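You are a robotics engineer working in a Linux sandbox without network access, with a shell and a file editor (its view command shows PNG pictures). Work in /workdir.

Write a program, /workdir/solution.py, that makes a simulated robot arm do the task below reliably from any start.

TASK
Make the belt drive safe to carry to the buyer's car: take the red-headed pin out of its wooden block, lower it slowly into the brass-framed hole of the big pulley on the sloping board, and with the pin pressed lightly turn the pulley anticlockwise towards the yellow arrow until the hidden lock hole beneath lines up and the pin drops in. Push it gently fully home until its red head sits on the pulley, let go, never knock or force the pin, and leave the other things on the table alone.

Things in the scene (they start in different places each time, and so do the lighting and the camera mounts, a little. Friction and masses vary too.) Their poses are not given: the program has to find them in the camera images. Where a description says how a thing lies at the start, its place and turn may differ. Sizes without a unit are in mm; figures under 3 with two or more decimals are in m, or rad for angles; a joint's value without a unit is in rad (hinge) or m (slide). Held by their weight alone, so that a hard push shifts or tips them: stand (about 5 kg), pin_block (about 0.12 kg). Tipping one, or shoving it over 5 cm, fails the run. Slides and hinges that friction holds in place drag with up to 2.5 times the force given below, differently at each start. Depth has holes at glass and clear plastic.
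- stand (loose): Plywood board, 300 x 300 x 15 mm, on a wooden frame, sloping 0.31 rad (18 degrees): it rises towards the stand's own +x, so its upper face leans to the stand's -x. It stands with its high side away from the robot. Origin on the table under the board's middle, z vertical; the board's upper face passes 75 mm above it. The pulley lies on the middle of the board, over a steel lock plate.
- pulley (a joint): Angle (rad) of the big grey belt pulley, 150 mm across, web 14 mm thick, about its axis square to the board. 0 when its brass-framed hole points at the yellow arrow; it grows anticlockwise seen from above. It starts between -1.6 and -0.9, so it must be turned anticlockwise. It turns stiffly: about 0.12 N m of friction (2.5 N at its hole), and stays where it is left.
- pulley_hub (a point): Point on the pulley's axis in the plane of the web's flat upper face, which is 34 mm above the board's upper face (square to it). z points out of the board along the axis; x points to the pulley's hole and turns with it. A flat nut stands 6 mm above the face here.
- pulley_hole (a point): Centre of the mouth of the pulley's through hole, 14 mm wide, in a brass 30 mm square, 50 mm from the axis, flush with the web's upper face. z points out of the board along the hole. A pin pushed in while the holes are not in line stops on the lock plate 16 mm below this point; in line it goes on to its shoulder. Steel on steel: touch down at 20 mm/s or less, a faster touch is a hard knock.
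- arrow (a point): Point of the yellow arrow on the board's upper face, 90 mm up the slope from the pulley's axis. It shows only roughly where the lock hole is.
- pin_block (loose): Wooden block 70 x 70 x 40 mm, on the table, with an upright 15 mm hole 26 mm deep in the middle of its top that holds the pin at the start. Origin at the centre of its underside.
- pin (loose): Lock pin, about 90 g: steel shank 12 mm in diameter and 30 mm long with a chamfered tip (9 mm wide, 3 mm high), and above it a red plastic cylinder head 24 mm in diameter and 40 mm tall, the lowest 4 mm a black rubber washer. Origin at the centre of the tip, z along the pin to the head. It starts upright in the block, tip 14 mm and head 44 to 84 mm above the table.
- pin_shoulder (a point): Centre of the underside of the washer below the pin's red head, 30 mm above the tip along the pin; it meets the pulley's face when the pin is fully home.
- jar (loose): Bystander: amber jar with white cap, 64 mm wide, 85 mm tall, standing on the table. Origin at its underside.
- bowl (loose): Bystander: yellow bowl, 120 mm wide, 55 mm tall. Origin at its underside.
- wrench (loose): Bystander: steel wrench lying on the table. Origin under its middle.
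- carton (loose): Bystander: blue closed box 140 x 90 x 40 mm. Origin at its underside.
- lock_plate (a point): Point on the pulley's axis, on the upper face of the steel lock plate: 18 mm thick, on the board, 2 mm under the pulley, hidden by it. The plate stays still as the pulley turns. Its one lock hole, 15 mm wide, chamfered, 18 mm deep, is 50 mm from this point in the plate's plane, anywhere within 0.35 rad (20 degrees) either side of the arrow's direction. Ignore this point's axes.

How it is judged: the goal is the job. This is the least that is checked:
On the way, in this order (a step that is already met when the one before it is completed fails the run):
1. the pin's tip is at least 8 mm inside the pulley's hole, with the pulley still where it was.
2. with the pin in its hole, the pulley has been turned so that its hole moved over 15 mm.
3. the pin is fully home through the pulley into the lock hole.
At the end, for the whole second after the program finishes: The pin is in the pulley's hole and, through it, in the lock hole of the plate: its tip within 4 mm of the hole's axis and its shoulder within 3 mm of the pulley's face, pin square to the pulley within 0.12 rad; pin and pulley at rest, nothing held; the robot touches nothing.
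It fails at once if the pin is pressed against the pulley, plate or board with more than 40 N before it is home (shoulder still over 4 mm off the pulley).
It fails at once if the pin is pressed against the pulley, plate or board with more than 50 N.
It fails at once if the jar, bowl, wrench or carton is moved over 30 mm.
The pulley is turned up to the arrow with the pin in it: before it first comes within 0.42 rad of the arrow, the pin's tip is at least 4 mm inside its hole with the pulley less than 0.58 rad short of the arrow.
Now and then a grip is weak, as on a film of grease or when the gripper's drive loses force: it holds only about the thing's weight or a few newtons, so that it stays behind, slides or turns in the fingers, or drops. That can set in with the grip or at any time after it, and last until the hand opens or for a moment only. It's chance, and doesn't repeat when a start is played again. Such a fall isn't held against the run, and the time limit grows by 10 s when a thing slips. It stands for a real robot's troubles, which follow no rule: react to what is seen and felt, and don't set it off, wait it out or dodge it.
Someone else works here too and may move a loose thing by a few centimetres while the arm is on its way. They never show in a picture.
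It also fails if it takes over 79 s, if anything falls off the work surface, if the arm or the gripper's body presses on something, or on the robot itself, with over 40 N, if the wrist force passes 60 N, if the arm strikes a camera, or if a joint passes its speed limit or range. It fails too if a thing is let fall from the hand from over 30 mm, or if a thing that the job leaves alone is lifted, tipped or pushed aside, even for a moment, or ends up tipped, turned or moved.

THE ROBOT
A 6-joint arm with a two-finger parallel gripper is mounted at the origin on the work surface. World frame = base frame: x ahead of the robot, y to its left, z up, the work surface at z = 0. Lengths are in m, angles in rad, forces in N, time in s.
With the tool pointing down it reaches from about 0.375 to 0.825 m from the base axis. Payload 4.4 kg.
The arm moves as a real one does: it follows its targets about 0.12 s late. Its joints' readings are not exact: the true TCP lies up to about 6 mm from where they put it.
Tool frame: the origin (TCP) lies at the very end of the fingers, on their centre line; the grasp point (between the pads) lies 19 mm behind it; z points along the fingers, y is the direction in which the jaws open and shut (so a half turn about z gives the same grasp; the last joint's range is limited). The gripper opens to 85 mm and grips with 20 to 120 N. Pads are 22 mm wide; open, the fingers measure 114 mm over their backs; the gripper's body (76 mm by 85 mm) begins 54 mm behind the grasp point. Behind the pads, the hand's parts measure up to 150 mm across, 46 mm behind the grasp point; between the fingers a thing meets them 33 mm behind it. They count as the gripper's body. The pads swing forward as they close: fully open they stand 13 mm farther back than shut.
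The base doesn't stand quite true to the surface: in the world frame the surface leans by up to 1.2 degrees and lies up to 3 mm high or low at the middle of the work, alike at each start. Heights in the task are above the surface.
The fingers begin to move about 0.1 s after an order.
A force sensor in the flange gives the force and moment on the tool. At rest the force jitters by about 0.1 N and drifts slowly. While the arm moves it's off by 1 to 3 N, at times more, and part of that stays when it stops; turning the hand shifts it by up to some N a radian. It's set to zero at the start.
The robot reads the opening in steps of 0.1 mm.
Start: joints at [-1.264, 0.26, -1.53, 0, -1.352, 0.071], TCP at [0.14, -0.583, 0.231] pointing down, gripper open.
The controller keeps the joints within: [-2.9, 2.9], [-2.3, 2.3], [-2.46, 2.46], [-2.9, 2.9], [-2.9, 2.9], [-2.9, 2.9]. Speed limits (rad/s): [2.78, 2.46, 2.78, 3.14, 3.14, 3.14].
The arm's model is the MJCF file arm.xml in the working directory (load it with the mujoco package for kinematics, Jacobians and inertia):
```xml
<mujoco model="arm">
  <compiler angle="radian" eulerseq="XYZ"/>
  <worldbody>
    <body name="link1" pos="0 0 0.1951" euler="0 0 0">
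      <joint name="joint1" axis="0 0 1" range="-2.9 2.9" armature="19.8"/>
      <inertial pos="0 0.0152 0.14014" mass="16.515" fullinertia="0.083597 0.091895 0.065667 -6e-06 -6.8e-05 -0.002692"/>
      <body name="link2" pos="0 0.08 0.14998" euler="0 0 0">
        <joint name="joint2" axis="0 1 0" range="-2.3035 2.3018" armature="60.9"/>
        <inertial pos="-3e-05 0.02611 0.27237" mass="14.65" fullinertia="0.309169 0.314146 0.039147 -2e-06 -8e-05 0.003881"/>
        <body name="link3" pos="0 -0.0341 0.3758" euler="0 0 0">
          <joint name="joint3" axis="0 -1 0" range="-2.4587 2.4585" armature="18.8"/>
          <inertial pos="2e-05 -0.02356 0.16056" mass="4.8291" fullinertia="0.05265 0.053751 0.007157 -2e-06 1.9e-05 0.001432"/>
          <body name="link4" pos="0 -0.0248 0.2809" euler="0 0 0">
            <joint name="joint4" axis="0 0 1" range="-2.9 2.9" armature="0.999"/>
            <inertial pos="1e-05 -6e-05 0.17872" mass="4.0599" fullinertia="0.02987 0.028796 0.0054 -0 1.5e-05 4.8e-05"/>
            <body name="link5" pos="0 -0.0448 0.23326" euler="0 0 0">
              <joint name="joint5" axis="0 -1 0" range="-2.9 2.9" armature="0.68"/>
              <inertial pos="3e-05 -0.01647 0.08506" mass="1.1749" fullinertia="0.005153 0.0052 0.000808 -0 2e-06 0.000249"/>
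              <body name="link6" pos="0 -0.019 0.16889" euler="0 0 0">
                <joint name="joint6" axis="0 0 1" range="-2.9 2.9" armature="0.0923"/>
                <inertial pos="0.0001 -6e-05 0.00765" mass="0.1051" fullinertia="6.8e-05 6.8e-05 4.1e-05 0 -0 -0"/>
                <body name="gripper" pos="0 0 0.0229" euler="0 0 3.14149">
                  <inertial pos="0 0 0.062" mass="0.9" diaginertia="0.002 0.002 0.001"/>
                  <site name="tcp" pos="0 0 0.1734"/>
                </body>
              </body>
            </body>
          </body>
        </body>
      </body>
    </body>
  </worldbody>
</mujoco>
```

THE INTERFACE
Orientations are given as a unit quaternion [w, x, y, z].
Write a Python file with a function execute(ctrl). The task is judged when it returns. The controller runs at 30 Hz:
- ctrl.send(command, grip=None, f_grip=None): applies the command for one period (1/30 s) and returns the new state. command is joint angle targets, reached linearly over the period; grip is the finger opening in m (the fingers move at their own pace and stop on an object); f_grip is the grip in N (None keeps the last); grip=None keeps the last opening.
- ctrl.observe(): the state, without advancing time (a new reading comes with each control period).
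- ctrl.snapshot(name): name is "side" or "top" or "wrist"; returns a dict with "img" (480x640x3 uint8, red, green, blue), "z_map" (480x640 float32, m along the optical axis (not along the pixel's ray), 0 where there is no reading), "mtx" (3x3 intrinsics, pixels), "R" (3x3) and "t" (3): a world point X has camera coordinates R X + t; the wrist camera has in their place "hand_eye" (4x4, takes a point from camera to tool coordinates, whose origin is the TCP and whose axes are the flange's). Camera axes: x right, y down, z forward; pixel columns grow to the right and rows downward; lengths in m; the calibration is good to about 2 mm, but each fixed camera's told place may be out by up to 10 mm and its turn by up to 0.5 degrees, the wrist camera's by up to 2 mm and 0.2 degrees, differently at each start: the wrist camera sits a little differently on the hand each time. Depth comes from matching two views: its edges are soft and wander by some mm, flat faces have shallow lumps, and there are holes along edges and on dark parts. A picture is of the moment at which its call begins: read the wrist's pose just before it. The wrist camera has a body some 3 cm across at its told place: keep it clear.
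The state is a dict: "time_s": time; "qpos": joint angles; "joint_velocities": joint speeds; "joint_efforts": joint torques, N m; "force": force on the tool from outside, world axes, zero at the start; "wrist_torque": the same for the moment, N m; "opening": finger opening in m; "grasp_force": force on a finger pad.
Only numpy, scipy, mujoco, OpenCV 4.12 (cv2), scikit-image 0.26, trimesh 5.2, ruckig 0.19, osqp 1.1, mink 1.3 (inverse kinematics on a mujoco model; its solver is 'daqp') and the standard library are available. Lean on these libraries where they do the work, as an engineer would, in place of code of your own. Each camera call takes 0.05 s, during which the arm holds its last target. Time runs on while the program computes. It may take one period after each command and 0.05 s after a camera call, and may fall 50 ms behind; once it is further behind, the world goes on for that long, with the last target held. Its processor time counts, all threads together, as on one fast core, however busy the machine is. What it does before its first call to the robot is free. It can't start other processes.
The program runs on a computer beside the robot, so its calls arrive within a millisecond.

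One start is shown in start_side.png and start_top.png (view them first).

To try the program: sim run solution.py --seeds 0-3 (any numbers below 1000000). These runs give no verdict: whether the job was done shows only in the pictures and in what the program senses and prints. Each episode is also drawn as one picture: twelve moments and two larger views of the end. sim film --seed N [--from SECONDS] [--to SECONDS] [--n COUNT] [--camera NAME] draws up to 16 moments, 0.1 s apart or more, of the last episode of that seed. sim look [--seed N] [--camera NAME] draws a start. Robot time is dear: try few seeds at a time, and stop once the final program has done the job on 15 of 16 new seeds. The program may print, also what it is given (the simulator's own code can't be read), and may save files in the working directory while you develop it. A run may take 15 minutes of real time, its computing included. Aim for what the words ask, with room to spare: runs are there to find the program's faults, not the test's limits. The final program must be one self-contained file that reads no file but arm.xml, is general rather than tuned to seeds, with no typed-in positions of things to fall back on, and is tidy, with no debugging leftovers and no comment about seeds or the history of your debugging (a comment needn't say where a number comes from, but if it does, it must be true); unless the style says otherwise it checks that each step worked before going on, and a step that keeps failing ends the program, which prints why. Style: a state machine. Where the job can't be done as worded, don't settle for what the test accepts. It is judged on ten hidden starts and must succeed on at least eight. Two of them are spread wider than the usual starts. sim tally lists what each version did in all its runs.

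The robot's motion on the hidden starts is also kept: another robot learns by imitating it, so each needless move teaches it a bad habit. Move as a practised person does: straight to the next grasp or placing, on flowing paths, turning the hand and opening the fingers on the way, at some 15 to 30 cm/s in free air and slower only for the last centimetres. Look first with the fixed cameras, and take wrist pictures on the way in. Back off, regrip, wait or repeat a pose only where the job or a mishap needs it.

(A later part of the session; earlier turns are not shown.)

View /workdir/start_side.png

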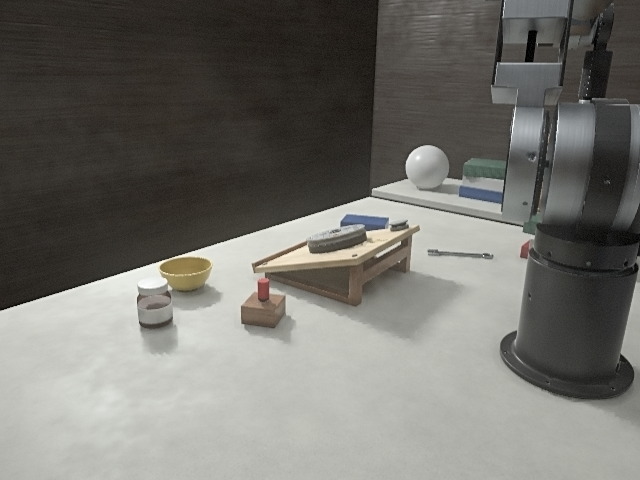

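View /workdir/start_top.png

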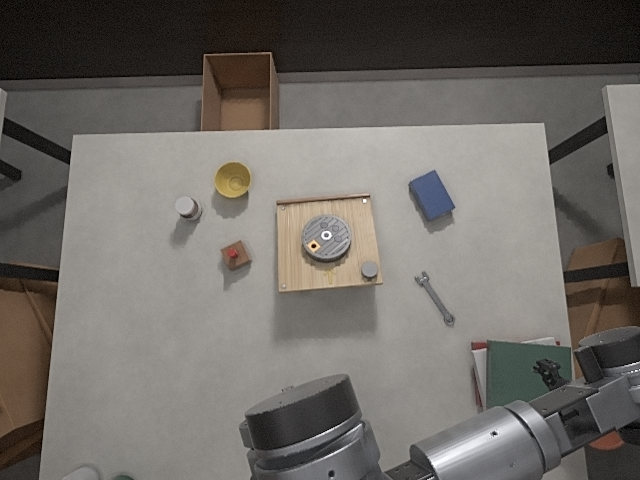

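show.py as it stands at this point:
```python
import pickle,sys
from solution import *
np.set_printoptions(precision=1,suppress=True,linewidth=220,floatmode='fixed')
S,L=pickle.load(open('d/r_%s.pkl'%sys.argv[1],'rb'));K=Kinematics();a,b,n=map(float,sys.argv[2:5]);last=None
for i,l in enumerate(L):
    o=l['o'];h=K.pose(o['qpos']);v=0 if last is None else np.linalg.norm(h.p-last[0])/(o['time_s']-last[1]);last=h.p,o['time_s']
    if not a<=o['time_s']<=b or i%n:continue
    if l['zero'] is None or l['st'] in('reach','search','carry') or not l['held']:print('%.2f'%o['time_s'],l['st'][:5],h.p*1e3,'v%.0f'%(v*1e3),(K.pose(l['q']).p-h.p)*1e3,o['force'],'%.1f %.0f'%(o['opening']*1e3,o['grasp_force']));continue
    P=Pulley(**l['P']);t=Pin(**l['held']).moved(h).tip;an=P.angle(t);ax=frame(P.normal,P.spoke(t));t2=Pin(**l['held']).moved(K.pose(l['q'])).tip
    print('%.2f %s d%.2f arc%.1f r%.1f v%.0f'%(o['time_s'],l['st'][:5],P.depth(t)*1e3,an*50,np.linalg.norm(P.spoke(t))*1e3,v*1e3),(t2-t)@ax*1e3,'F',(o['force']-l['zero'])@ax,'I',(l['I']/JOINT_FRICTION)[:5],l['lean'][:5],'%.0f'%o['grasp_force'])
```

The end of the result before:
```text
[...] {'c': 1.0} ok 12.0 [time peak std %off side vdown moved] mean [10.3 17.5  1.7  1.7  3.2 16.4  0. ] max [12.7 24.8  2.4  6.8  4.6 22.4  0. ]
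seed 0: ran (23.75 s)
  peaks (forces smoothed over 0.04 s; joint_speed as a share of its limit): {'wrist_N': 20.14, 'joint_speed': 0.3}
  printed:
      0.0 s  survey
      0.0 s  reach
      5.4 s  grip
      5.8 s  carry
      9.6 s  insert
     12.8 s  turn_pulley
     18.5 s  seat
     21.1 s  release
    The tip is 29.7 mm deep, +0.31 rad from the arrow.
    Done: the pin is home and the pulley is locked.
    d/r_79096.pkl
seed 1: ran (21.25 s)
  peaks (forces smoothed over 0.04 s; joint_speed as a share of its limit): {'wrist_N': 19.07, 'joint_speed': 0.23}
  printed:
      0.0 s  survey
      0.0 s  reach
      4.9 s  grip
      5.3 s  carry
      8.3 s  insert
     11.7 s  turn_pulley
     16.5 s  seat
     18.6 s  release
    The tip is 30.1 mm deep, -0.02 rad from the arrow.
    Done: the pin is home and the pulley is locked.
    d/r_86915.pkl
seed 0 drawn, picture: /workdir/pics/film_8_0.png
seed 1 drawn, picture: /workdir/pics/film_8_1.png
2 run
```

```bash
cd /workdir; python3 show.py 79096 0 9.6 4;  python3 show.py 79096 9.6 22 3
```

```bash
cd /workdir; python3 show.py 86915 8.3 19.2 3
```

View /workdir/pics/film_8_0.png

```text
0.08 reach [ 140.1 -583.1  230.7] v0 [ 0.1  0.2 -0.0] [-0.2 -0.3  0.0] 85.4 0
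0.22 reach [ 140.1 -583.1  230.7] v0 [ 1.1  3.0 -0.1] [-0.1  0.1 -0.2] 77.7 0
0.35 reach [ 140.3 -580.8  229.9] v45 [4.3 9.7 0.3] [-0.5 -0.0  0.6] 59.0 0
0.48 reach [ 143.8 -569.6  227.3] v113 [ 6.9 15.3  2.1] [ 0.0 -0.6 -1.0] 48.0 0
0.62 reach [ 150.9 -550.7  227.1] v168 [ 8.8 20.8  1.1] [-1.0 -0.2 -0.5] 48.0 0
0.75 reach [ 160.5 -526.0  227.7] v220 [10.9 27.6 -0.9] [-1.7 -0.9  0.6] 48.0 0
0.88 reach [ 172.2 -494.1  226.5] v272 [12.0 30.6 -1.3] [-1.6 -1.0 -0.7] 48.0 0
1.02 reach [ 184.9 -458.8  225.4] v282 [12.2 30.3 -1.8] [ 0.1  0.1 -0.5] 48.0 0
1.15 reach [ 197.8 -423.9  224.6] v277 [12.2 30.4 -2.6] [-0.2 -0.0 -0.4] 48.0 0
1.28 reach [ 211.3 -390.1  223.1] v272 [11.6 31.5 -2.7] [-2.4  0.3  0.0] 48.0 0
1.42 reach [ 225.4 -356.9  221.2] v270 [10.4 33.3 -2.5] [-1.9  0.0 -1.5] 48.0 0
1.55 reach [ 238.3 -321.9  219.6] v280 [10.4 33.3 -2.5] [-1.8  0.9 -0.4] 48.0 0
1.68 reach [ 251.3 -287.0  218.0] v280 [10.4 33.4 -2.5] [-2.6 -0.0 -0.5] 48.0 0
1.82 reach [ 264.3 -252.1  216.5] v279 [10.3 33.6 -2.7] [-2.4  0.4 -1.3] 48.0 0
1.95 reach [ 277.3 -217.3  215.0] v279 [10.1 33.7 -2.8] [-1.3  0.5 -1.1] 48.0 0
2.08 reach [ 290.4 -182.5  213.5] v280 [ 9.9 33.9 -2.9] [-3.5 -0.2 -0.5] 48.0 0
2.22 reach [ 303.8 -147.0  211.9] v281 [ 9.5 33.4 -2.9] [-5.2 -1.2 -0.6] 48.0 0
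2.35 reach [ 316.2 -111.6  210.4] v281 [ 9.9 33.0 -3.0] [-3.8 -0.7 -1.4] 48.0 0
2.48 reach [326.0 -76.1 209.0] v274 [13.1 32.5 -3.2] [-5.0 -1.0 -0.8] 48.0 0
2.62 reach [335.3 -41.2 204.4] v272 [16.7 32.5 -0.2] [-5.1 -0.5 -0.7] 48.0 0
2.75 reach [348.0  -6.7 202.5] v278 [16.9 33.1 -0.0] [-4.8 -0.1 -1.2] 48.0 0
2.88 reach [361.2  27.9 201.2] v277 [16.6 33.5 -0.3] [-5.2 -2.0  0.0] 48.0 0
3.02 reach [373.9  62.4 199.5] v275 [16.8 34.0 -0.2] [-6.5 -3.3  0.8] 48.0 0
3.15 reach [386.7  96.9 198.0] v277 [16.9 34.5 -0.3] [-5.8 -1.2 -1.1] 48.0 0
3.28 reach [399.7 131.5 196.6] v277 [16.9 34.9 -0.5] [-6.2 -2.1 -0.7] 48.0 0
3.42 reach [412.6 166.0 195.1] v277 [16.9 35.3 -0.7] [-7.8 -2.5  0.0] 48.0 0
3.55 reach [425.6 200.7 193.7] v278 [16.8 35.7 -0.9] [-6.8 -3.1 -1.3] 48.0 0
3.68 reach [438.6 235.4 192.4] v279 [16.6 35.9 -2.2] [-7.0 -2.6 -0.1] 48.0 0
3.87 reach [457.3 283.9 188.1] v269 [14.7 33.4 -8.8] [-6.7 -2.1 -0.7] 48.0 0
4.00 reach [468.9 315.4 179.1] v259 [ 11.1  28.2 -12.1] [-8.3 -1.5 -0.3] 48.0 0
4.13 reach [477.2 341.6 165.3] v212 [  9.0  22.7 -18.9] [-7.1 -4.6 -0.0] 48.0 0
4.32 reach [484.1 363.7 140.3] v176 [  5.8  11.2 -21.2] [-7.8 -2.2 -0.1] 48.0 0
4.50 reach [488.0 373.3 110.5] v152 [  2.5   3.7 -16.8] [-7.6 -3.3 -0.7] 48.0 0
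4.63 reach [491.2 377.0  95.2] v103 [ -0.8   0.1 -13.7] [-7.5 -2.5 -0.6] 48.0 0
4.77 reach [492.6 378.6  84.0] v83 [ -2.3  -1.4 -11.4] [-8.0 -3.6 -0.3] 48.0 0
4.90 reach [491.2 377.7  73.8] v71 [-1.0 -0.4 -7.5] [-7.3 -3.0 -0.4] 48.0 0
5.03 reach [490.6 377.2  66.6] v45 [-0.4  0.2 -4.5] [-7.2 -3.1 -0.1] 48.0 0
5.17 reach [490.5 377.2  62.2] v26 [-0.4  0.2 -2.4] [-8.4 -4.2 -0.1] 48.0 0
5.30 reach [490.5 377.2  59.9] v13 [-0.4  0.2 -1.5] [-7.2 -2.8 -0.4] 48.0 0
5.48 grip [490.3 377.4  58.7] v5 [-0.1 -0.0 -0.4] [-7.5 -3.0 -0.1] 48.0 0
5.62 grip [490.1 377.7  58.6] v1 [ 0.0 -0.3 -0.3] [-7.7 -3.0  0.0] 34.8 0
5.75 grip [490.2 377.8  58.7] v1 [-0.0 -0.4 -0.4] [-7.2 -3.4 12.2] 21.9 68
5.93 carry [490.2 377.8  58.7] v0 [-0.0 -0.4  0.5] [-7.3 -3.0 12.5] 21.9 68
6.07 carry [490.2 377.8  58.7] v0 [ 0.0 -0.5  6.0] [-7.3 -3.3 12.9] 21.9 68
6.20 carry [489.2 377.0  59.3] v33 [ 1.1  0.2 14.5] [-6.6 -3.0 -1.2] 21.8 68
6.38 carry [485.6 374.0  70.0] v90 [ 4.8  3.1 18.3] [-7.6 -3.3 -1.6] 21.8 68
6.52 carry [487.5 376.0  86.9] v146 [ 3.1  0.7 18.9] [-8.2 -3.7 -2.2] 21.8 68
6.65 carry [488.2 378.1 108.3] v173 [ 3.1 -4.4 22.8] [-6.7 -2.8 -2.0] 21.8 68
6.78 carry [489.1 374.4 134.7] v216 [ 4.0 -9.7 25.1] [-8.5 -3.3 -1.5] 21.8 68
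6.92 carry [491.9 365.5 163.8] v232 [  4.2 -16.2  19.9] [-8.9 -2.2 -0.3] 21.8 68
7.05 carry [495.8 350.1 188.9] v218 [  4.3 -22.4  13.5] [-7.8 -3.0  0.2] 21.8 68
7.18 carry [499.9 327.7 207.2] v225 [  5.3 -28.8   8.7] [-8.0 -1.4 -0.2] 21.8 68
7.32 carry [505.2 298.1 220.0] v259 [  6.3 -34.3   3.5] [-7.3 -1.9 -0.2] 21.8 68
7.45 carry [511.8 262.7 227.7] v283 [  6.2 -35.6  -2.0] [-7.8 -1.8 -0.4] 21.8 68
7.58 carry [518.7 225.5 231.4] v285 [  5.9 -35.1  -4.8] [-6.2 -2.7 -1.3] 21.8 68
7.72 carry [525.6 188.6 235.0] v281 [  5.4 -35.0  -7.6] [-7.5 -2.2 -0.3] 21.8 68
7.85 carry [532.4 151.8 236.2] v281 [  5.2 -34.9  -7.8] [-6.5 -2.6  0.6] 21.8 68
7.98 carry [538.9 114.9 236.2] v281 [  5.2 -34.8  -7.0] [-8.7 -3.1  0.5] 21.8 68
8.12 carry [545.4  78.9 236.5] v270 [  5.3 -35.5  -6.4] [-8.3 -2.8  1.0] 21.8 68
8.25 carry [551.9  44.4 237.1] v261 [  5.1 -37.7  -6.7] [-7.4 -3.2  1.0] 21.8 68
8.43 carry [561.5  -5.6 236.5] v252 [  2.8 -34.7  -8.4] [-8.0 -3.6  1.1] 21.8 68
8.57 carry [566.7 -38.4 233.6] v237 [  0.8 -27.6  -9.6] [-6.4 -3.9  0.4] 21.8 68
8.75 carry [569.8 -73.0 225.0] v178 [ -1.6 -14.0 -10.4] [-6.1 -3.4  1.1] 21.8 68
8.88 carry [567.9 -86.1 216.7] v98 [ -3.0  -5.2 -14.3] [-8.3 -3.0  0.9] 21.8 68
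9.02 carry [568.4 -90.8 203.2] v141 [ -7.9   0.0 -13.8] [-7.3 -3.5  1.9] 21.8 68
9.20 carry [555.5 -90.0 181.2] v113 [ 1.2  0.3 -3.7] [-7.6 -3.7  0.3] 21.8 68
9.33 carry [555.1 -90.1 177.0] v28 [-0.4  0.9 -5.1] [-6.8 -2.7  1.2] 21.8 68
9.47 carry [555.4 -90.1 173.0] v36 [-2.0  1.4 -5.1] [-6.9 -3.7  1.1] 21.8 68
9.60 carry [553.4 -89.9 168.4] v34 [-0.8  1.5 -3.1] [-7.2 -3.6  1.8] 21.8 68
9.63 carry [553.0 -89.8 167.5] v30 [-0.5  1.4 -2.3] [-7.2 -3.1  1.1] 21.8 68
9.73 inser d-14.62 arc-48.8 r49.1 v15 [ 0.8 -0.6 -1.8] F [-0.3  0.1 -0.2] I [ 0.6 -0.6 -0.9 -1.0  1.0] [ 1.0 -0.5 -1.0 -0.7  1.0] 68
9.83 inser d-13.66 arc-49.5 r50.1 v14 [-0.1  0.1 -2.1] F [ 0.2 -0.4  0.5] I [ 0.7 -0.5 -0.9 -0.9  1.0] [ 1.0 -0.3 -1.0 -0.5  1.0] 68
9.93 inser d-12.61 arc-49.8 r50.4 v12 [-0.4  0.4 -2.2] F [0.4 0.3 0.3] I [ 0.9 -0.3 -0.9 -0.8  1.0] [ 1.0 -0.1 -1.0 -0.2  1.0] 68
10.03 inser d-11.28 arc-49.6 r50.4 v14 [-0.4  0.2 -2.1] F [ 0.5 -0.1 -0.7] I [ 0.9 -0.2 -1.0 -0.7  1.0] [ 1.0  0.2 -1.0  0.0  1.0] 68
10.13 inser d-10.02 arc-49.5 r50.3 v12 [-0.3  0.1 -2.0] F [ 0.3 -1.1  0.0] I [ 0.9  0.1 -1.0 -0.5  1.0] [ 1.0  0.6 -1.0  0.2  1.0] 68
10.28 inser d-8.18 arc-49.4 r50.2 v13 [-0.3  0.1 -1.4] F [-0.4 -0.5  0.0] I [ 0.8  0.5 -1.0 -0.1  1.0] [ 0.6  1.0 -1.0  0.2  1.0] 68
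10.38 inser d-6.67 arc-49.4 r50.1 v16 [-0.1  0.1 -1.1] F [ 0.1  0.3 -0.2] I [ 0.7  0.8 -1.0  0.2  1.0] [ 1.0  1.0 -1.0  0.6  1.0] 68
10.48 inser d-5.29 arc-49.4 r50.0 v12 [-0.0  0.1 -0.9] F [ 0.5 -0.6 -0.1] I [ 0.7  0.9 -1.0  0.4  1.0] [ 1.0  1.0 -1.0  0.9  1.0] 68
10.58 inser d-3.99 arc-49.3 r50.0 v13 [ 0.0 -0.1 -0.8] F [0.0 0.0 0.1] I [ 0.8  0.9 -1.0  0.6  1.0] [ 1.0  1.0 -1.0  1.0  1.0] 68
10.68 inser d-2.70 arc-49.4 r50.4 v13 [-0.5  0.1 -0.7] F [-0.1 -0.5  0.6] I [ 0.8  0.9 -1.0  0.7  1.0] [ 1.0  1.0 -1.0  1.0  1.0] 68
10.78 inser d-1.63 arc-49.5 r50.4 v11 [-0.4  0.1 -0.8] F [-0.2  0.6  0.4] I [ 0.9  0.8 -1.0  0.8  1.0] [ 1.0  1.0 -1.0  1.0  1.0] 68
10.88 inser d-0.53 arc-49.5 r50.3 v11 [-0.3  0.1 -0.9] F [0.4 0.4 0.8] I [ 0.9  0.8 -1.0  0.8  1.0] [ 1.0  1.0 -1.0  1.0  1.0] 68
10.98 inser d0.65 arc-49.4 r50.2 v12 [-0.2  0.1 -1.0] F [-0.2 -0.5 -0.2] I [ 1.0  0.8 -1.0  0.8  1.0] [ 1.0  1.0 -1.0  1.0  1.0] 68
11.08 inser d1.78 arc-49.4 r50.2 v11 [-0.2  0.0 -1.0] F [-0.6 -0.0 -0.8] I [ 1.0  0.8 -1.0  0.8  1.0] [ 1.0  1.0 -1.0  1.0  1.0] 68
11.18 inser d2.89 arc-49.4 r50.1 v11 [-0.1  0.0 -1.1] F [-0.2  0.1 -0.9] I [ 1.1  0.8 -1.0  0.8  1.0] [ 1.0  1.0 -1.0  1.0  1.0] 68
11.28 inser d4.02 arc-49.3 r50.0 v11 [-0.0 -0.0 -1.2] F [-0.4  0.6 -0.8] I [ 1.1  0.8 -1.0  0.7  1.0] [ 1.0  1.0 -1.0  1.0  1.0] 68
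11.38 inser d5.14 arc-49.3 r50.0 v11 [ 0.0 -0.0 -1.3] F [-0.0  0.8 -0.6] I [ 1.1  0.9 -1.0  0.7  1.0] [ 1.0  1.0 -1.0  1.0  1.0] 68
11.48 inser d6.24 arc-49.3 r49.9 v11 [ 0.1 -0.0 -1.4] F [-0.1  0.1 -1.0] I [ 1.1  0.9 -1.0  0.7  1.0] [ 1.0  1.0 -1.0  1.0  1.0] 68
11.58 inser d7.37 arc-49.5 r50.2 v12 [-0.2  0.1 -1.5] F [ 0.1 -0.3 -0.4] I [ 1.1  0.9 -1.0  0.8  1.0] [ 1.0  1.0 -1.0  1.0  1.0] 68
11.68 inser d8.49 arc-49.5 r50.3 v11 [-0.3  0.2 -1.5] F [-0.0 -0.1  0.4] I [ 1.1  1.0 -1.0  0.8  1.0] [ 1.0  1.0 -1.0  1.0  1.0] 68
11.78 inser d9.60 arc-49.5 r50.2 v11 [-0.2  0.1 -1.6] F [-0.5 -0.7  0.2] I [ 1.1  1.0 -1.0  0.8  1.0] [ 1.0  1.0 -1.0  1.0  1.0] 68
11.88 inser d10.69 arc-49.4 r50.2 v11 [-0.2  0.1 -1.7] F [-0.5 -0.3 -0.2] I [ 1.0  1.0 -1.0  0.8  1.0] [ 1.0  1.0 -1.0  1.0  1.0] 68
11.98 inser d11.76 arc-49.4 r50.1 v11 [-0.1  0.1 -1.8] F [-0.5 -0.7  0.1] I [ 1.0  1.1 -1.0  0.8  1.0] [ 1.0  1.0 -1.0  1.0  1.0] 68
12.08 inser d12.81 arc-49.4 r50.0 v10 [-0.0  0.1 -1.6] F [-0.3 -0.3 -0.0] I [ 1.0  1.1 -1.0  0.8  1.0] [ 1.0  1.0 -1.0  1.0  1.0] 68
12.18 inser d13.78 arc-49.3 r50.0 v11 [ 0.0 -0.0 -1.2] F [-0.1 -0.3 -0.4] I [ 1.0  1.1 -1.0  0.8  1.0] [ 1.0  1.0 -1.0  1.0  1.0] 68
12.28 inser d14.73 arc-49.2 r49.9 v8 [ 0.1 -0.1 -0.6] F [ 0.2  0.2 -0.4] I [ 1.1  1.2 -1.0  0.9  1.0] [ 1.0  1.0 -1.0  1.0  1.0] 68
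12.38 inser d15.19 arc-49.3 r49.9 v3 [ 0.1 -0.1 -0.4] F [0.8 0.4 0.0] I [ 1.1  1.1 -1.0  0.9  1.0] [ 1.0  1.0 -1.0  1.0  1.0] 68
12.48 inser d15.40 arc-49.3 r49.9 v2 [ 0.1 -0.0 -0.5] F [ 0.4 -0.0  0.2] I [ 1.1  1.1 -1.0  0.9  1.0] [ 1.0  1.0 -1.0  1.0  1.0] 68
12.58 inser d15.69 arc-49.3 r49.9 v3 [ 0.1 -0.0 -0.5] F [ 0.4 -0.3  0.1] I [ 1.1  1.0 -1.0  0.9  1.0] [ 1.0  1.0 -1.0  1.0  1.0] 68
12.68 inser d15.99 arc-49.3 r49.8 v3 [ 0.2 -0.1 -0.5] F [ 0.2 -0.2 -0.2] I [ 1.1  1.0 -1.0  0.9  1.0] [ 1.0  1.0 -1.0  1.0  1.0] 68
12.78 inser d16.17 arc-49.3 r49.8 v1 [ 0.2 -0.1 -0.6] F [ 1.0 -0.0  5.6] I [ 1.2  1.0 -1.0  0.9  1.0] [ 1.0  1.0 -1.0  1.0  1.0] 69
12.88 turn_ d16.21 arc-49.4 r49.8 v1 [ 0.2  0.2 -0.6] F [1.2 0.2 7.7] I [ 1.2  1.0 -1.0  0.9  1.0] [ 0.3 -1.0 -1.0  0.8  1.0] 69
12.98 turn_ d16.22 arc-49.4 r49.8 v1 [ 0.2  0.7 -0.5] F [0.7 0.1 7.4] I [ 1.0  1.0 -1.0  0.9  1.0] [-1.0 -1.0 -1.0  0.2  1.0] 69
13.08 turn_ d16.08 arc-49.0 r49.9 v7 [ 0.1  1.2 -0.8] F [ 0.5 -0.8  0.9] I [ 0.8  0.7 -1.0  0.8  1.0] [-1.0 -1.0 -1.0 -0.8  1.0] 69
13.18 turn_ d15.86 arc-48.0 r49.7 v10 [ 0.3  1.3 -1.3] F [ 2.1 -2.8 -0.3] I [ 0.3  0.1 -1.1  0.6  1.0] [-1.0 -1.0 -1.0 -1.0  1.0] 68
13.28 turn_ d15.63 arc-46.7 r48.9 v17 [ 1.1  1.4 -1.8] F [ 4.3 -2.2 -0.3] I [-0.2 -0.4 -1.0  0.1  1.0] [-1.0 -1.0 -1.0 -1.0  1.0] 69
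13.38 turn_ d16.19 arc-45.4 r49.2 v12 [ 1.0  1.7 -1.5] F [ 3.3 -3.4  8.8] I [-0.5 -0.7 -1.0 -0.3  1.0] [-1.0 -1.0 -1.0 -1.0  1.0] 69
13.48 turn_ d16.32 arc-44.8 r49.3 v10 [ 1.0  3.2 -1.1] F [ 2.7 -5.1 13.6] I [-0.7 -0.8 -1.0 -0.5  1.0] [-1.0 -1.0 -1.0 -1.0  0.9] 70
13.58 turn_ d16.26 arc-43.1 r49.7 v19 [ 0.5  3.7 -0.9] F [ 0.4 -5.2 11.7] I [-0.7 -0.8 -1.1 -0.6  1.0] [-1.0 -1.0 -1.0 -1.0  1.0] 70
13.68 turn_ d16.19 arc-41.0 r50.0 v23 [ 0.2  3.7 -0.9] F [-0.4 -4.9  8.3] I [-0.7 -0.8 -1.1 -0.6  1.0] [-1.0 -1.0 -1.0 -1.0  1.0] 70
13.78 turn_ d16.16 arc-38.7 r50.2 v22 [ 0.0  3.7 -0.9] F [-0.5 -4.9  7.7] I [-0.7 -0.8 -1.1 -0.6  1.0] [-1.0 -1.0 -1.0 -1.0  1.0] 70
13.88 turn_ d16.15 arc-36.6 r50.4 v21 [-0.1  3.8 -0.8] F [-0.2 -4.5  7.5] I [-0.7 -0.8 -1.1 -0.6  1.0] [-1.0 -1.0 -1.0 -1.0  1.0] 70
13.98 turn_ d16.12 arc-34.2 r50.2 v27 [ 0.1  3.6 -0.9] F [ 0.5 -3.6  6.8] I [-0.7 -0.8 -1.1 -0.5  1.0] [-1.0 -1.0 -1.0 -1.0  1.0] 70
14.08 turn_ d16.13 arc-32.0 r50.1 v21 [ 0.2  3.4 -0.9] F [ 0.1 -4.5  8.3] I [-0.7 -0.8 -1.1 -0.6  1.0] [-1.0 -1.0 -1.0 -1.0  1.0] 70
14.18 turn_ d16.11 arc-29.9 r50.1 v21 [ 0.2  3.1 -0.8] F [-0.5 -4.3  7.7] I [-0.7 -0.8 -1.1 -0.6  1.0] [-1.0 -1.0 -1.0 -1.0  1.0] 70
14.28 turn_ d16.09 arc-28.0 r50.1 v18 [ 0.2  2.8 -0.9] F [-0.5 -4.0  6.5] I [-0.7 -0.8 -1.1 -0.6  1.0] [-1.0 -1.0 -1.0 -1.0  1.0] 70
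14.38 turn_ d16.08 arc-26.3 r50.1 v16 [ 0.2  2.6 -0.9] F [-0.9 -3.8  6.8] I [-0.8 -0.8 -1.1 -0.6  1.0] [-1.0 -1.0 -1.0 -1.0  1.0] 70
14.48 turn_ d16.08 arc-24.9 r50.1 v13 [ 0.2  2.4 -0.9] F [-0.6 -4.1  7.5] I [-0.7 -0.8 -1.1 -0.6  1.0] [-1.0 -1.0 -1.0 -1.0  1.0] 70
14.58 turn_ d16.09 arc-23.7 r50.1 v12 [ 0.2  2.3 -0.8] F [-0.5 -4.5  7.3] I [-0.7 -0.8 -1.1 -0.6  1.0] [-1.0 -1.0 -1.0 -1.0  1.0] 70
14.68 turn_ d16.09 arc-22.5 r50.1 v11 [ 0.2  2.1 -0.8] F [-0.1 -4.6  7.3] I [-0.7 -0.8 -1.1 -0.6  1.0] [-1.0 -1.0 -1.0 -1.0  1.0] 70
14.78 turn_ d16.07 arc-21.6 r50.1 v10 [ 0.2  2.0 -0.8] F [-0.2 -4.5  7.3] I [-0.7 -0.8 -1.1 -0.6  1.0] [-1.0 -1.0 -1.0 -1.0  1.0] 70
14.88 turn_ d16.07 arc-20.6 r50.1 v9 [ 0.2  2.0 -0.8] F [-0.6 -4.2  7.6] I [-0.7 -0.8 -1.1 -0.6  1.0] [-1.0 -1.0 -1.0 -1.0  1.0] 70
14.98 turn_ d16.07 arc-19.7 r50.1 v9 [ 0.3  2.0 -0.8] F [ 0.1 -4.5  7.6] I [-0.7 -0.8 -1.1 -0.6  1.0] [-1.0 -1.0 -1.0 -1.0  1.0] 70
15.08 turn_ d16.07 arc-18.8 r50.1 v9 [ 0.3  2.0 -0.8] F [ 0.4 -4.3  8.0] I [-0.7 -0.8 -1.1 -0.6  1.0] [-1.0 -1.0 -1.0 -1.0  1.0] 70
15.18 turn_ d16.06 arc-17.9 r50.1 v9 [ 0.2  2.0 -0.7] F [ 0.3 -4.1  7.5] I [-0.7 -0.8 -1.1 -0.6  1.0] [-1.0 -1.0 -1.0 -1.0  1.0] 70
15.28 turn_ d16.05 arc-17.0 r50.1 v9 [ 0.2  2.0 -0.7] F [-0.3 -4.2  7.6] I [-0.7 -0.8 -1.1 -0.6  1.0] [-1.0 -1.0 -1.0 -1.0  1.0] 70
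15.38 turn_ d16.04 arc-16.1 r50.1 v9 [ 0.2  1.9 -0.7] F [-0.4 -3.4  6.6] I [-0.8 -0.8 -1.1 -0.6  1.0] [-1.0 -1.0 -1.0 -1.0  1.0] 70
15.48 turn_ d16.04 arc-15.2 r50.1 v9 [ 0.2  2.0 -0.7] F [ 0.4 -3.7  7.3] I [-0.7 -0.8 -1.1 -0.6  1.0] [-1.0 -1.0 -1.0 -1.0  1.0] 70
15.58 turn_ d16.05 arc-14.3 r50.1 v9 [ 0.3  2.0 -0.7] F [-0.7 -3.9  7.3] I [-0.7 -0.8 -1.1 -0.6  1.0] [-1.0 -1.0 -1.0 -1.0  1.0] 70
15.68 turn_ d16.03 arc-13.4 r50.1 v9 [ 0.3  1.9 -0.7] F [-1.1 -5.0  7.0] I [-0.7 -0.8 -1.1 -0.6  1.0] [-1.0 -1.0 -1.0 -1.0  1.0] 70
15.78 turn_ d16.03 arc-12.4 r50.1 v9 [ 0.3  1.9 -0.7] F [-0.7 -5.1  7.1] I [-0.7 -0.8 -1.1 -0.6  1.0] [-1.0 -1.0 -1.0 -1.0  1.0] 70
15.88 turn_ d16.03 arc-11.5 r50.1 v9 [ 0.3  1.9 -0.7] F [-0.1 -4.6  6.7] I [-0.7 -0.8 -1.1 -0.6  1.0] [-1.0 -1.0 -1.0 -1.0  1.0] 70
15.98 turn_ d16.02 arc-10.6 r50.1 v9 [ 0.3  1.9 -0.7] F [ 0.2 -5.2  6.7] I [-0.7 -0.8 -1.1 -0.5  1.0] [-1.0 -1.0 -1.0 -1.0  1.0] 70
16.08 turn_ d16.03 arc-9.7 r50.1 v9 [ 0.3  1.9 -0.7] F [-0.1 -4.7  7.5] I [-0.7 -0.8 -1.1 -0.6  1.0] [-1.0 -1.0 -1.0 -1.0  1.0] 70
16.18 turn_ d16.02 arc-8.9 r50.1 v9 [ 0.3  1.9 -0.7] F [ 0.0 -4.4  7.3] I [-0.7 -0.8 -1.1 -0.6  1.0] [-1.0 -1.0 -1.0 -1.0  1.0] 70
16.28 turn_ d16.02 arc-8.0 r50.1 v9 [ 0.3  1.9 -0.7] F [ 0.6 -4.4  7.2] I [-0.7 -0.8 -1.1 -0.6  1.0] [-1.0 -1.0 -1.0 -1.0  1.0] 70
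16.38 turn_ d16.01 arc-7.0 r50.1 v9 [ 0.3  1.9 -0.7] F [ 0.8 -3.9  7.3] I [-0.7 -0.8 -1.1 -0.6  1.0] [-1.0 -1.0 -1.0 -1.0  1.0] 70
16.48 turn_ d16.01 arc-6.1 r50.1 v9 [ 0.3  1.9 -0.7] F [-0.2 -4.6  7.3] I [-0.7 -0.8 -1.1 -0.5  1.0] [-1.0 -1.0 -1.0 -1.0  1.0] 70
16.58 turn_ d16.02 arc-5.2 r50.1 v9 [ 0.3  1.9 -0.6] F [ 0.1 -4.7  7.7] I [-0.7 -0.8 -1.1 -0.6  1.0] [-1.0 -1.0 -1.0 -1.0  1.0] 70
16.68 turn_ d16.01 arc-4.3 r50.1 v9 [ 0.2  1.9 -0.6] F [ 0.7 -4.5  6.5] I [-0.7 -0.8 -1.1 -0.5  1.0] [-1.0 -1.0 -1.0 -1.0  1.0] 70
16.78 turn_ d16.00 arc-3.4 r50.1 v9 [ 0.2  1.9 -0.6] F [ 0.3 -4.4  6.8] I [-0.7 -0.8 -1.1 -0.5  1.0] [-1.0 -1.0 -1.0 -1.0  1.0] 70
16.88 turn_ d16.00 arc-2.5 r50.1 v9 [ 0.2  1.9 -0.7] F [-0.3 -4.4  7.7] I [-0.7 -0.8 -1.1 -0.5  1.0] [-1.0 -1.0 -1.0 -1.0  1.0] 70
16.98 turn_ d16.01 arc-1.6 r50.1 v9 [ 0.2  1.9 -0.6] F [-0.1 -4.3  8.3] I [-0.7 -0.8 -1.1 -0.5  1.0] [-1.0 -1.0 -1.0 -1.0  1.0] 70
17.08 turn_ d16.00 arc-0.7 r50.1 v9 [ 0.2  1.9 -0.6] F [ 0.5 -4.4  8.2] I [-0.7 -0.8 -1.1 -0.5  1.0] [-1.0 -1.0 -1.0 -1.0  0.9] 70
17.18 turn_ d15.99 arc0.2 r50.1 v9 [ 0.2  1.8 -0.6] F [ 0.6 -4.3  7.2] I [-0.7 -0.8 -1.1 -0.5  1.0] [-1.0 -1.0 -1.0 -1.0  0.9] 70
17.28 turn_ d15.99 arc1.1 r50.1 v9 [ 0.2  1.8 -0.6] F [ 0.2 -4.3  7.0] I [-0.7 -0.8 -1.1 -0.5  1.0] [-1.0 -1.0 -1.0 -1.0  1.0] 70
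17.38 turn_ d15.98 arc2.1 r50.1 v9 [ 0.2  1.8 -0.6] F [-0.3 -3.5  6.5] I [-0.7 -0.8 -1.1 -0.5  1.0] [-1.0 -1.0 -1.0 -1.0  1.0] 70
17.48 turn_ d15.99 arc3.0 r50.1 v9 [ 0.2  1.8 -0.6] F [ 0.1 -3.2  6.6] I [-0.7 -0.8 -1.1 -0.5  1.0] [-1.0 -0.9 -1.0 -1.0  1.0] 70
17.58 turn_ d15.99 arc3.8 r50.1 v9 [ 0.2  1.8 -0.6] F [ 0.3 -3.6  6.6] I [-0.7 -0.8 -1.1 -0.5  1.0] [-1.0 -0.5 -1.0 -1.0  1.0] 70
17.68 turn_ d15.98 arc4.7 r50.2 v9 [ 0.2  1.8 -0.7] F [ 0.9 -3.7  5.7] I [-0.7 -0.8 -1.1 -0.5  1.0] [-1.0  0.3 -1.0 -1.0  1.0] 70
17.78 turn_ d15.97 arc5.7 r50.2 v9 [ 0.2  1.8 -0.7] F [ 0.7 -4.1  6.0] I [-0.7 -0.8 -1.1 -0.6  1.0] [-1.0  1.0 -1.0 -1.0  1.0] 70
17.88 turn_ d15.96 arc6.6 r50.2 v9 [ 0.1  1.8 -0.8] F [ 0.2 -4.3  4.7] I [-0.7 -0.7 -1.1 -0.5  1.0] [-1.0  1.0 -0.8 -1.0  1.0] 70
17.98 turn_ d16.13 arc7.7 r50.3 v13 [ 0.1  1.5 -0.6] F [ 0.2 -5.4 15.2] I [-0.8 -0.4 -1.1 -0.6  1.0] [-1.0  1.0 -0.0 -1.0  0.7] 70
18.08 turn_ d16.30 arc8.5 r50.3 v7 [0.0 1.6 0.0] F [-1.0 -6.9 20.5] I [-0.8 -0.3 -1.1 -0.7  1.0] [-1.0  1.0  1.0 -1.0 -1.0] 71
18.18 turn_ d16.02 arc9.2 r50.2 v10 [0.2 1.9 0.1] F [ 0.6 -3.9  4.3] I [-0.8 -0.3 -1.1 -0.7  1.1] [-1.0  1.0  1.0 -1.0 -1.0] 70
18.28 turn_ d15.62 arc10.2 r49.9 v14 [ 0.5  1.8 -0.5] F [ 0.8 -3.3 -1.1] I [-0.8 -0.2 -0.9 -0.7  0.9] [-1.0  1.0 -0.1 -1.0  1.0] 69
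18.38 turn_ d16.11 arc11.8 r49.9 v15 [ 0.4  1.0 -0.3] F [ 0.7 -3.8  7.0] I [-1.0  0.4 -0.2 -0.9  0.2] [-1.0  1.0 -0.9 -1.0  1.0] 69
18.48 turn_ d16.62 arc12.6 r50.1 v7 [0.3 1.2 0.4] F [ 0.1 -4.1 10.9] I [-1.0  0.7  0.1 -1.0  0.0] [-1.0  1.0  1.0 -1.0 -0.8] 70
18.58 seat d16.63 arc12.9 r50.2 v0 [0.2 0.7 0.3] F [ 0.2 -2.0  7.6] I [-1.0  0.6 -0.0 -1.0  0.1] [ 0.4  0.7 -0.4 -0.6  0.3] 70
18.68 seat d16.63 arc12.9 r50.2 v0 [ 0.2  0.7 -0.1] F [ 0.4 -2.4  7.6] I [-0.9  0.6  0.2 -1.0  0.0] [ 1.0  0.9 -1.0 -0.3  1.0] 70
18.78 seat d16.63 arc12.9 r50.2 v0 [ 0.2  0.6 -0.4] F [ 0.3 -2.5  7.6] I [-0.8  0.6  0.1 -1.0  0.0] [ 1.0  1.0 -1.0 -0.1  1.0] 70
18.88 seat d16.63 arc12.9 r50.2 v0 [ 0.2  0.5 -0.8] F [ 0.1 -2.3  7.8] I [-0.9  0.6  0.0 -1.0  0.1] [ 1.0  1.0 -1.0  0.2  1.0] 70
18.98 seat d16.99 arc13.0 r50.0 v5 [ 0.4  0.4 -0.6] F [ 1.1 -0.7 12.4] I [-0.9  0.6  0.0 -1.0  0.1] [ 1.0  0.7 -0.9  0.4  0.8] 70
19.08 seat d17.28 arc13.1 r50.1 v2 [ 0.3  0.3 -0.4] F [1.1 5.6 2.2] I [-0.9  0.7 -0.0 -1.1  0.1] [ 1.0  0.9 -1.0  0.4  0.8] 69
19.18 seat d17.46 arc13.1 r50.2 v6 [ 0.2  0.5 -1.2] F [1.5 5.8 7.7] I [-0.6  0.6 -0.1 -0.8  0.2] [-0.7  1.0 -1.0 -0.1  1.0] 69
19.28 seat d18.53 arc13.3 r50.2 v11 [ 0.2  0.6 -0.2] F [0.8 8.8 9.4] I [-0.5  0.6 -0.3 -0.7  0.3] [-1.0  1.0 -0.5 -1.0  1.0] 70
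19.38 seat d18.72 arc13.8 r50.3 v4 [ 0.1  0.4 -0.4] F [0.7 3.4 4.5] I [-0.5  0.6 -0.3 -0.6  0.3] [-1.0  1.0 -1.0 -1.0  1.0] 69
19.48 seat d18.78 arc14.2 r50.0 v8 [ 0.4  0.0 -1.2] F [1.7 0.3 2.5] I [-0.5  0.7 -0.3 -0.6  0.4] [-1.0  1.0 -1.0 -1.0  1.0] 69
19.58 seat d20.02 arc14.6 r50.3 v16 [ 0.2 -0.3 -1.0] F [-0.4  0.8  1.3] I [-0.7  0.8 -0.6 -0.7  0.6] [-0.5  1.0 -1.0 -0.8  1.0] 69
19.68 seat d21.34 arc14.6 r50.6 v10 [-0.1 -0.4 -0.9] F [-0.4  2.4  1.8] I [-0.7  1.0 -0.8 -0.8  0.8] [-0.2  1.0 -1.0 -0.7  1.0] 69
19.78 seat d21.95 arc14.7 r50.5 v5 [-0.1 -0.3 -1.4] F [-0.1  2.4  2.2] I [-0.6  1.0 -0.9 -0.8  0.8] [-0.4  1.0 -1.0 -0.7  1.0] 69
19.88 seat d22.57 arc14.7 r50.3 v8 [ 0.1 -0.3 -1.9] F [1.1 2.3 1.6] I [-0.5  1.1 -0.9 -0.7  0.9] [-0.6  1.0 -1.0 -0.7  1.0] 69
19.98 seat d23.85 arc14.8 r50.3 v14 [ 0.1 -0.3 -1.8] F [0.9 2.5 1.9] I [-0.4  1.2 -1.0 -0.6  0.9] [-0.8  1.0 -1.0 -0.8  1.0] 69
20.08 seat d25.27 arc14.8 r50.4 v13 [ 0.0 -0.3 -1.6] F [0.4 1.2 1.1] I [-0.4  1.2 -1.0 -0.5  1.0] [-0.8  1.0 -1.0 -0.7  1.0] 69
20.18 seat d26.42 arc14.9 r50.4 v11 [ 0.0 -0.3 -1.4] F [0.2 1.3 1.4] I [-0.5  1.1 -1.0 -0.5  1.0] [-0.4  1.0 -1.0 -0.6  1.0] 69
20.28 seat d27.37 arc14.9 r50.4 v9 [-0.0 -0.4 -1.1] F [0.5 1.6 1.1] I [-0.5  1.1 -1.0 -0.5  1.0] [-0.2  1.0 -1.0 -0.4  1.0] 69
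20.38 seat d28.11 arc14.9 r50.5 v7 [-0.1 -0.4 -0.8] F [-0.1  1.4  1.1] I [-0.4  1.1 -1.0 -0.4  1.0] [-0.1  1.0 -1.0 -0.4  1.0] 69
20.48 seat d28.57 arc14.9 r50.5 v4 [-0.1 -0.4 -0.7] F [-0.5  1.0  1.0] I [-0.3  1.1 -1.0 -0.4  1.0] [ 0.1  1.0 -1.0 -0.4  1.0] 69
20.58 seat d28.86 arc15.0 r50.5 v3 [-0.0 -0.4 -0.7] F [-0.4  0.4  1.1] I [-0.2  1.0 -1.0 -0.3  1.0] [ 0.2  1.0 -1.0 -0.3  1.0] 69
20.68 seat d29.19 arc15.0 r50.5 v4 [-0.0 -0.4 -0.6] F [-0.7  0.6  1.1] I [ 0.0  1.0 -1.0 -0.2  1.0] [ 0.3  1.0 -1.0 -0.2  1.0] 69
20.78 seat d29.54 arc15.0 r50.5 v3 [-0.1 -0.4 -0.6] F [-0.2  0.1  1.0] I [ 0.2  1.0 -1.0 -0.1  1.0] [ 0.5  1.0 -1.0 -0.2  1.0] 69
20.88 seat d29.84 arc15.0 r50.5 v3 [-0.1 -0.4 -0.6] F [0.3 0.1 3.4] I [ 0.3  1.0 -1.0 -0.1  1.0] [ 0.6  1.0 -1.0 -0.1  1.0] 69
20.98 seat d29.92 arc15.0 r50.5 v1 [-0.0 -0.5 -0.7] F [ 1.6 -0.0  7.9] I [ 0.5  1.0 -1.0 -0.0  1.0] [ 0.7  1.0 -1.0 -0.1  1.0] 70
21.13 relea d29.84 arc15.2 r50.4 v0 [ 0.0 -0.5 -0.7] F [ 2.1 -0.4 10.1] I [ 0.5  1.0 -1.0 -0.0  1.0] [ 0.6  0.7 -1.0 -0.1  1.0] 70
21.23 relea d29.93 arc15.2 r50.3 v4 [ 0.1 -0.5 -0.6] F [-0.3  0.2  0.9] I [ 0.5  1.0 -1.0 -0.0  1.0] [ 0.6  0.7 -1.0 -0.1  1.0] 0
21.33 relea d29.92 arc15.2 r50.2 v1 [ 0.3 -0.5 -0.6] F [-0.2 -0.2  1.1] I [ 0.6  1.0 -1.0  0.0  1.0] [ 0.6  0.7 -1.0 -0.1  1.0] 0
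21.43 relea d29.92 arc15.2 r50.2 v0 [ 0.3 -0.5 -0.6] F [ 0.1 -0.1  0.9] I [ 0.7  0.9 -1.1  0.0  1.0] [ 0.6  0.7 -1.0 -0.1  1.0] 0
21.53 relea d30.41 arc15.1 r50.6 v8 [-0.2 -0.4  0.1] F [ 0.4 -0.5  0.7] I [ 0.7  0.8 -1.1  0.1  1.0] [ 0.7  0.8 -1.0  0.1  1.0] 0
21.63 relea d30.65 arc15.1 r50.8 v0 [-0.4 -0.4  2.9] F [-0.3  0.1  0.4] I [ 0.8  0.7 -1.1  0.1  1.0] [ 0.8  0.7 -1.0  0.1  1.0] 0
21.73 relea d30.66 arc15.1 r50.8 v0 [-0.5 -0.5  9.6] F [-0.3 -0.1  0.3] I [ 0.9  0.6 -1.0  0.2  0.9] [ 0.9  0.6 -1.0  0.2  0.9] 0
21.83 relea d28.48 arc14.6 r53.6 v57 [-3.4  0.0 18.7] F [ 0.3 -0.5  0.4] I [ 0.9  0.5 -0.6  0.2  0.5] [ 0.9  0.5 -0.6  0.2  0.5] 0
21.93 relea d18.05 arc14.1 r53.6 v133 [-3.7  0.4 23.4] F [ 0.8 -0.4  1.3] I [ 0.9  0.3  0.2  0.2 -0.0] [ 0.9  0.3  0.2  0.2 -0.0] 0
```

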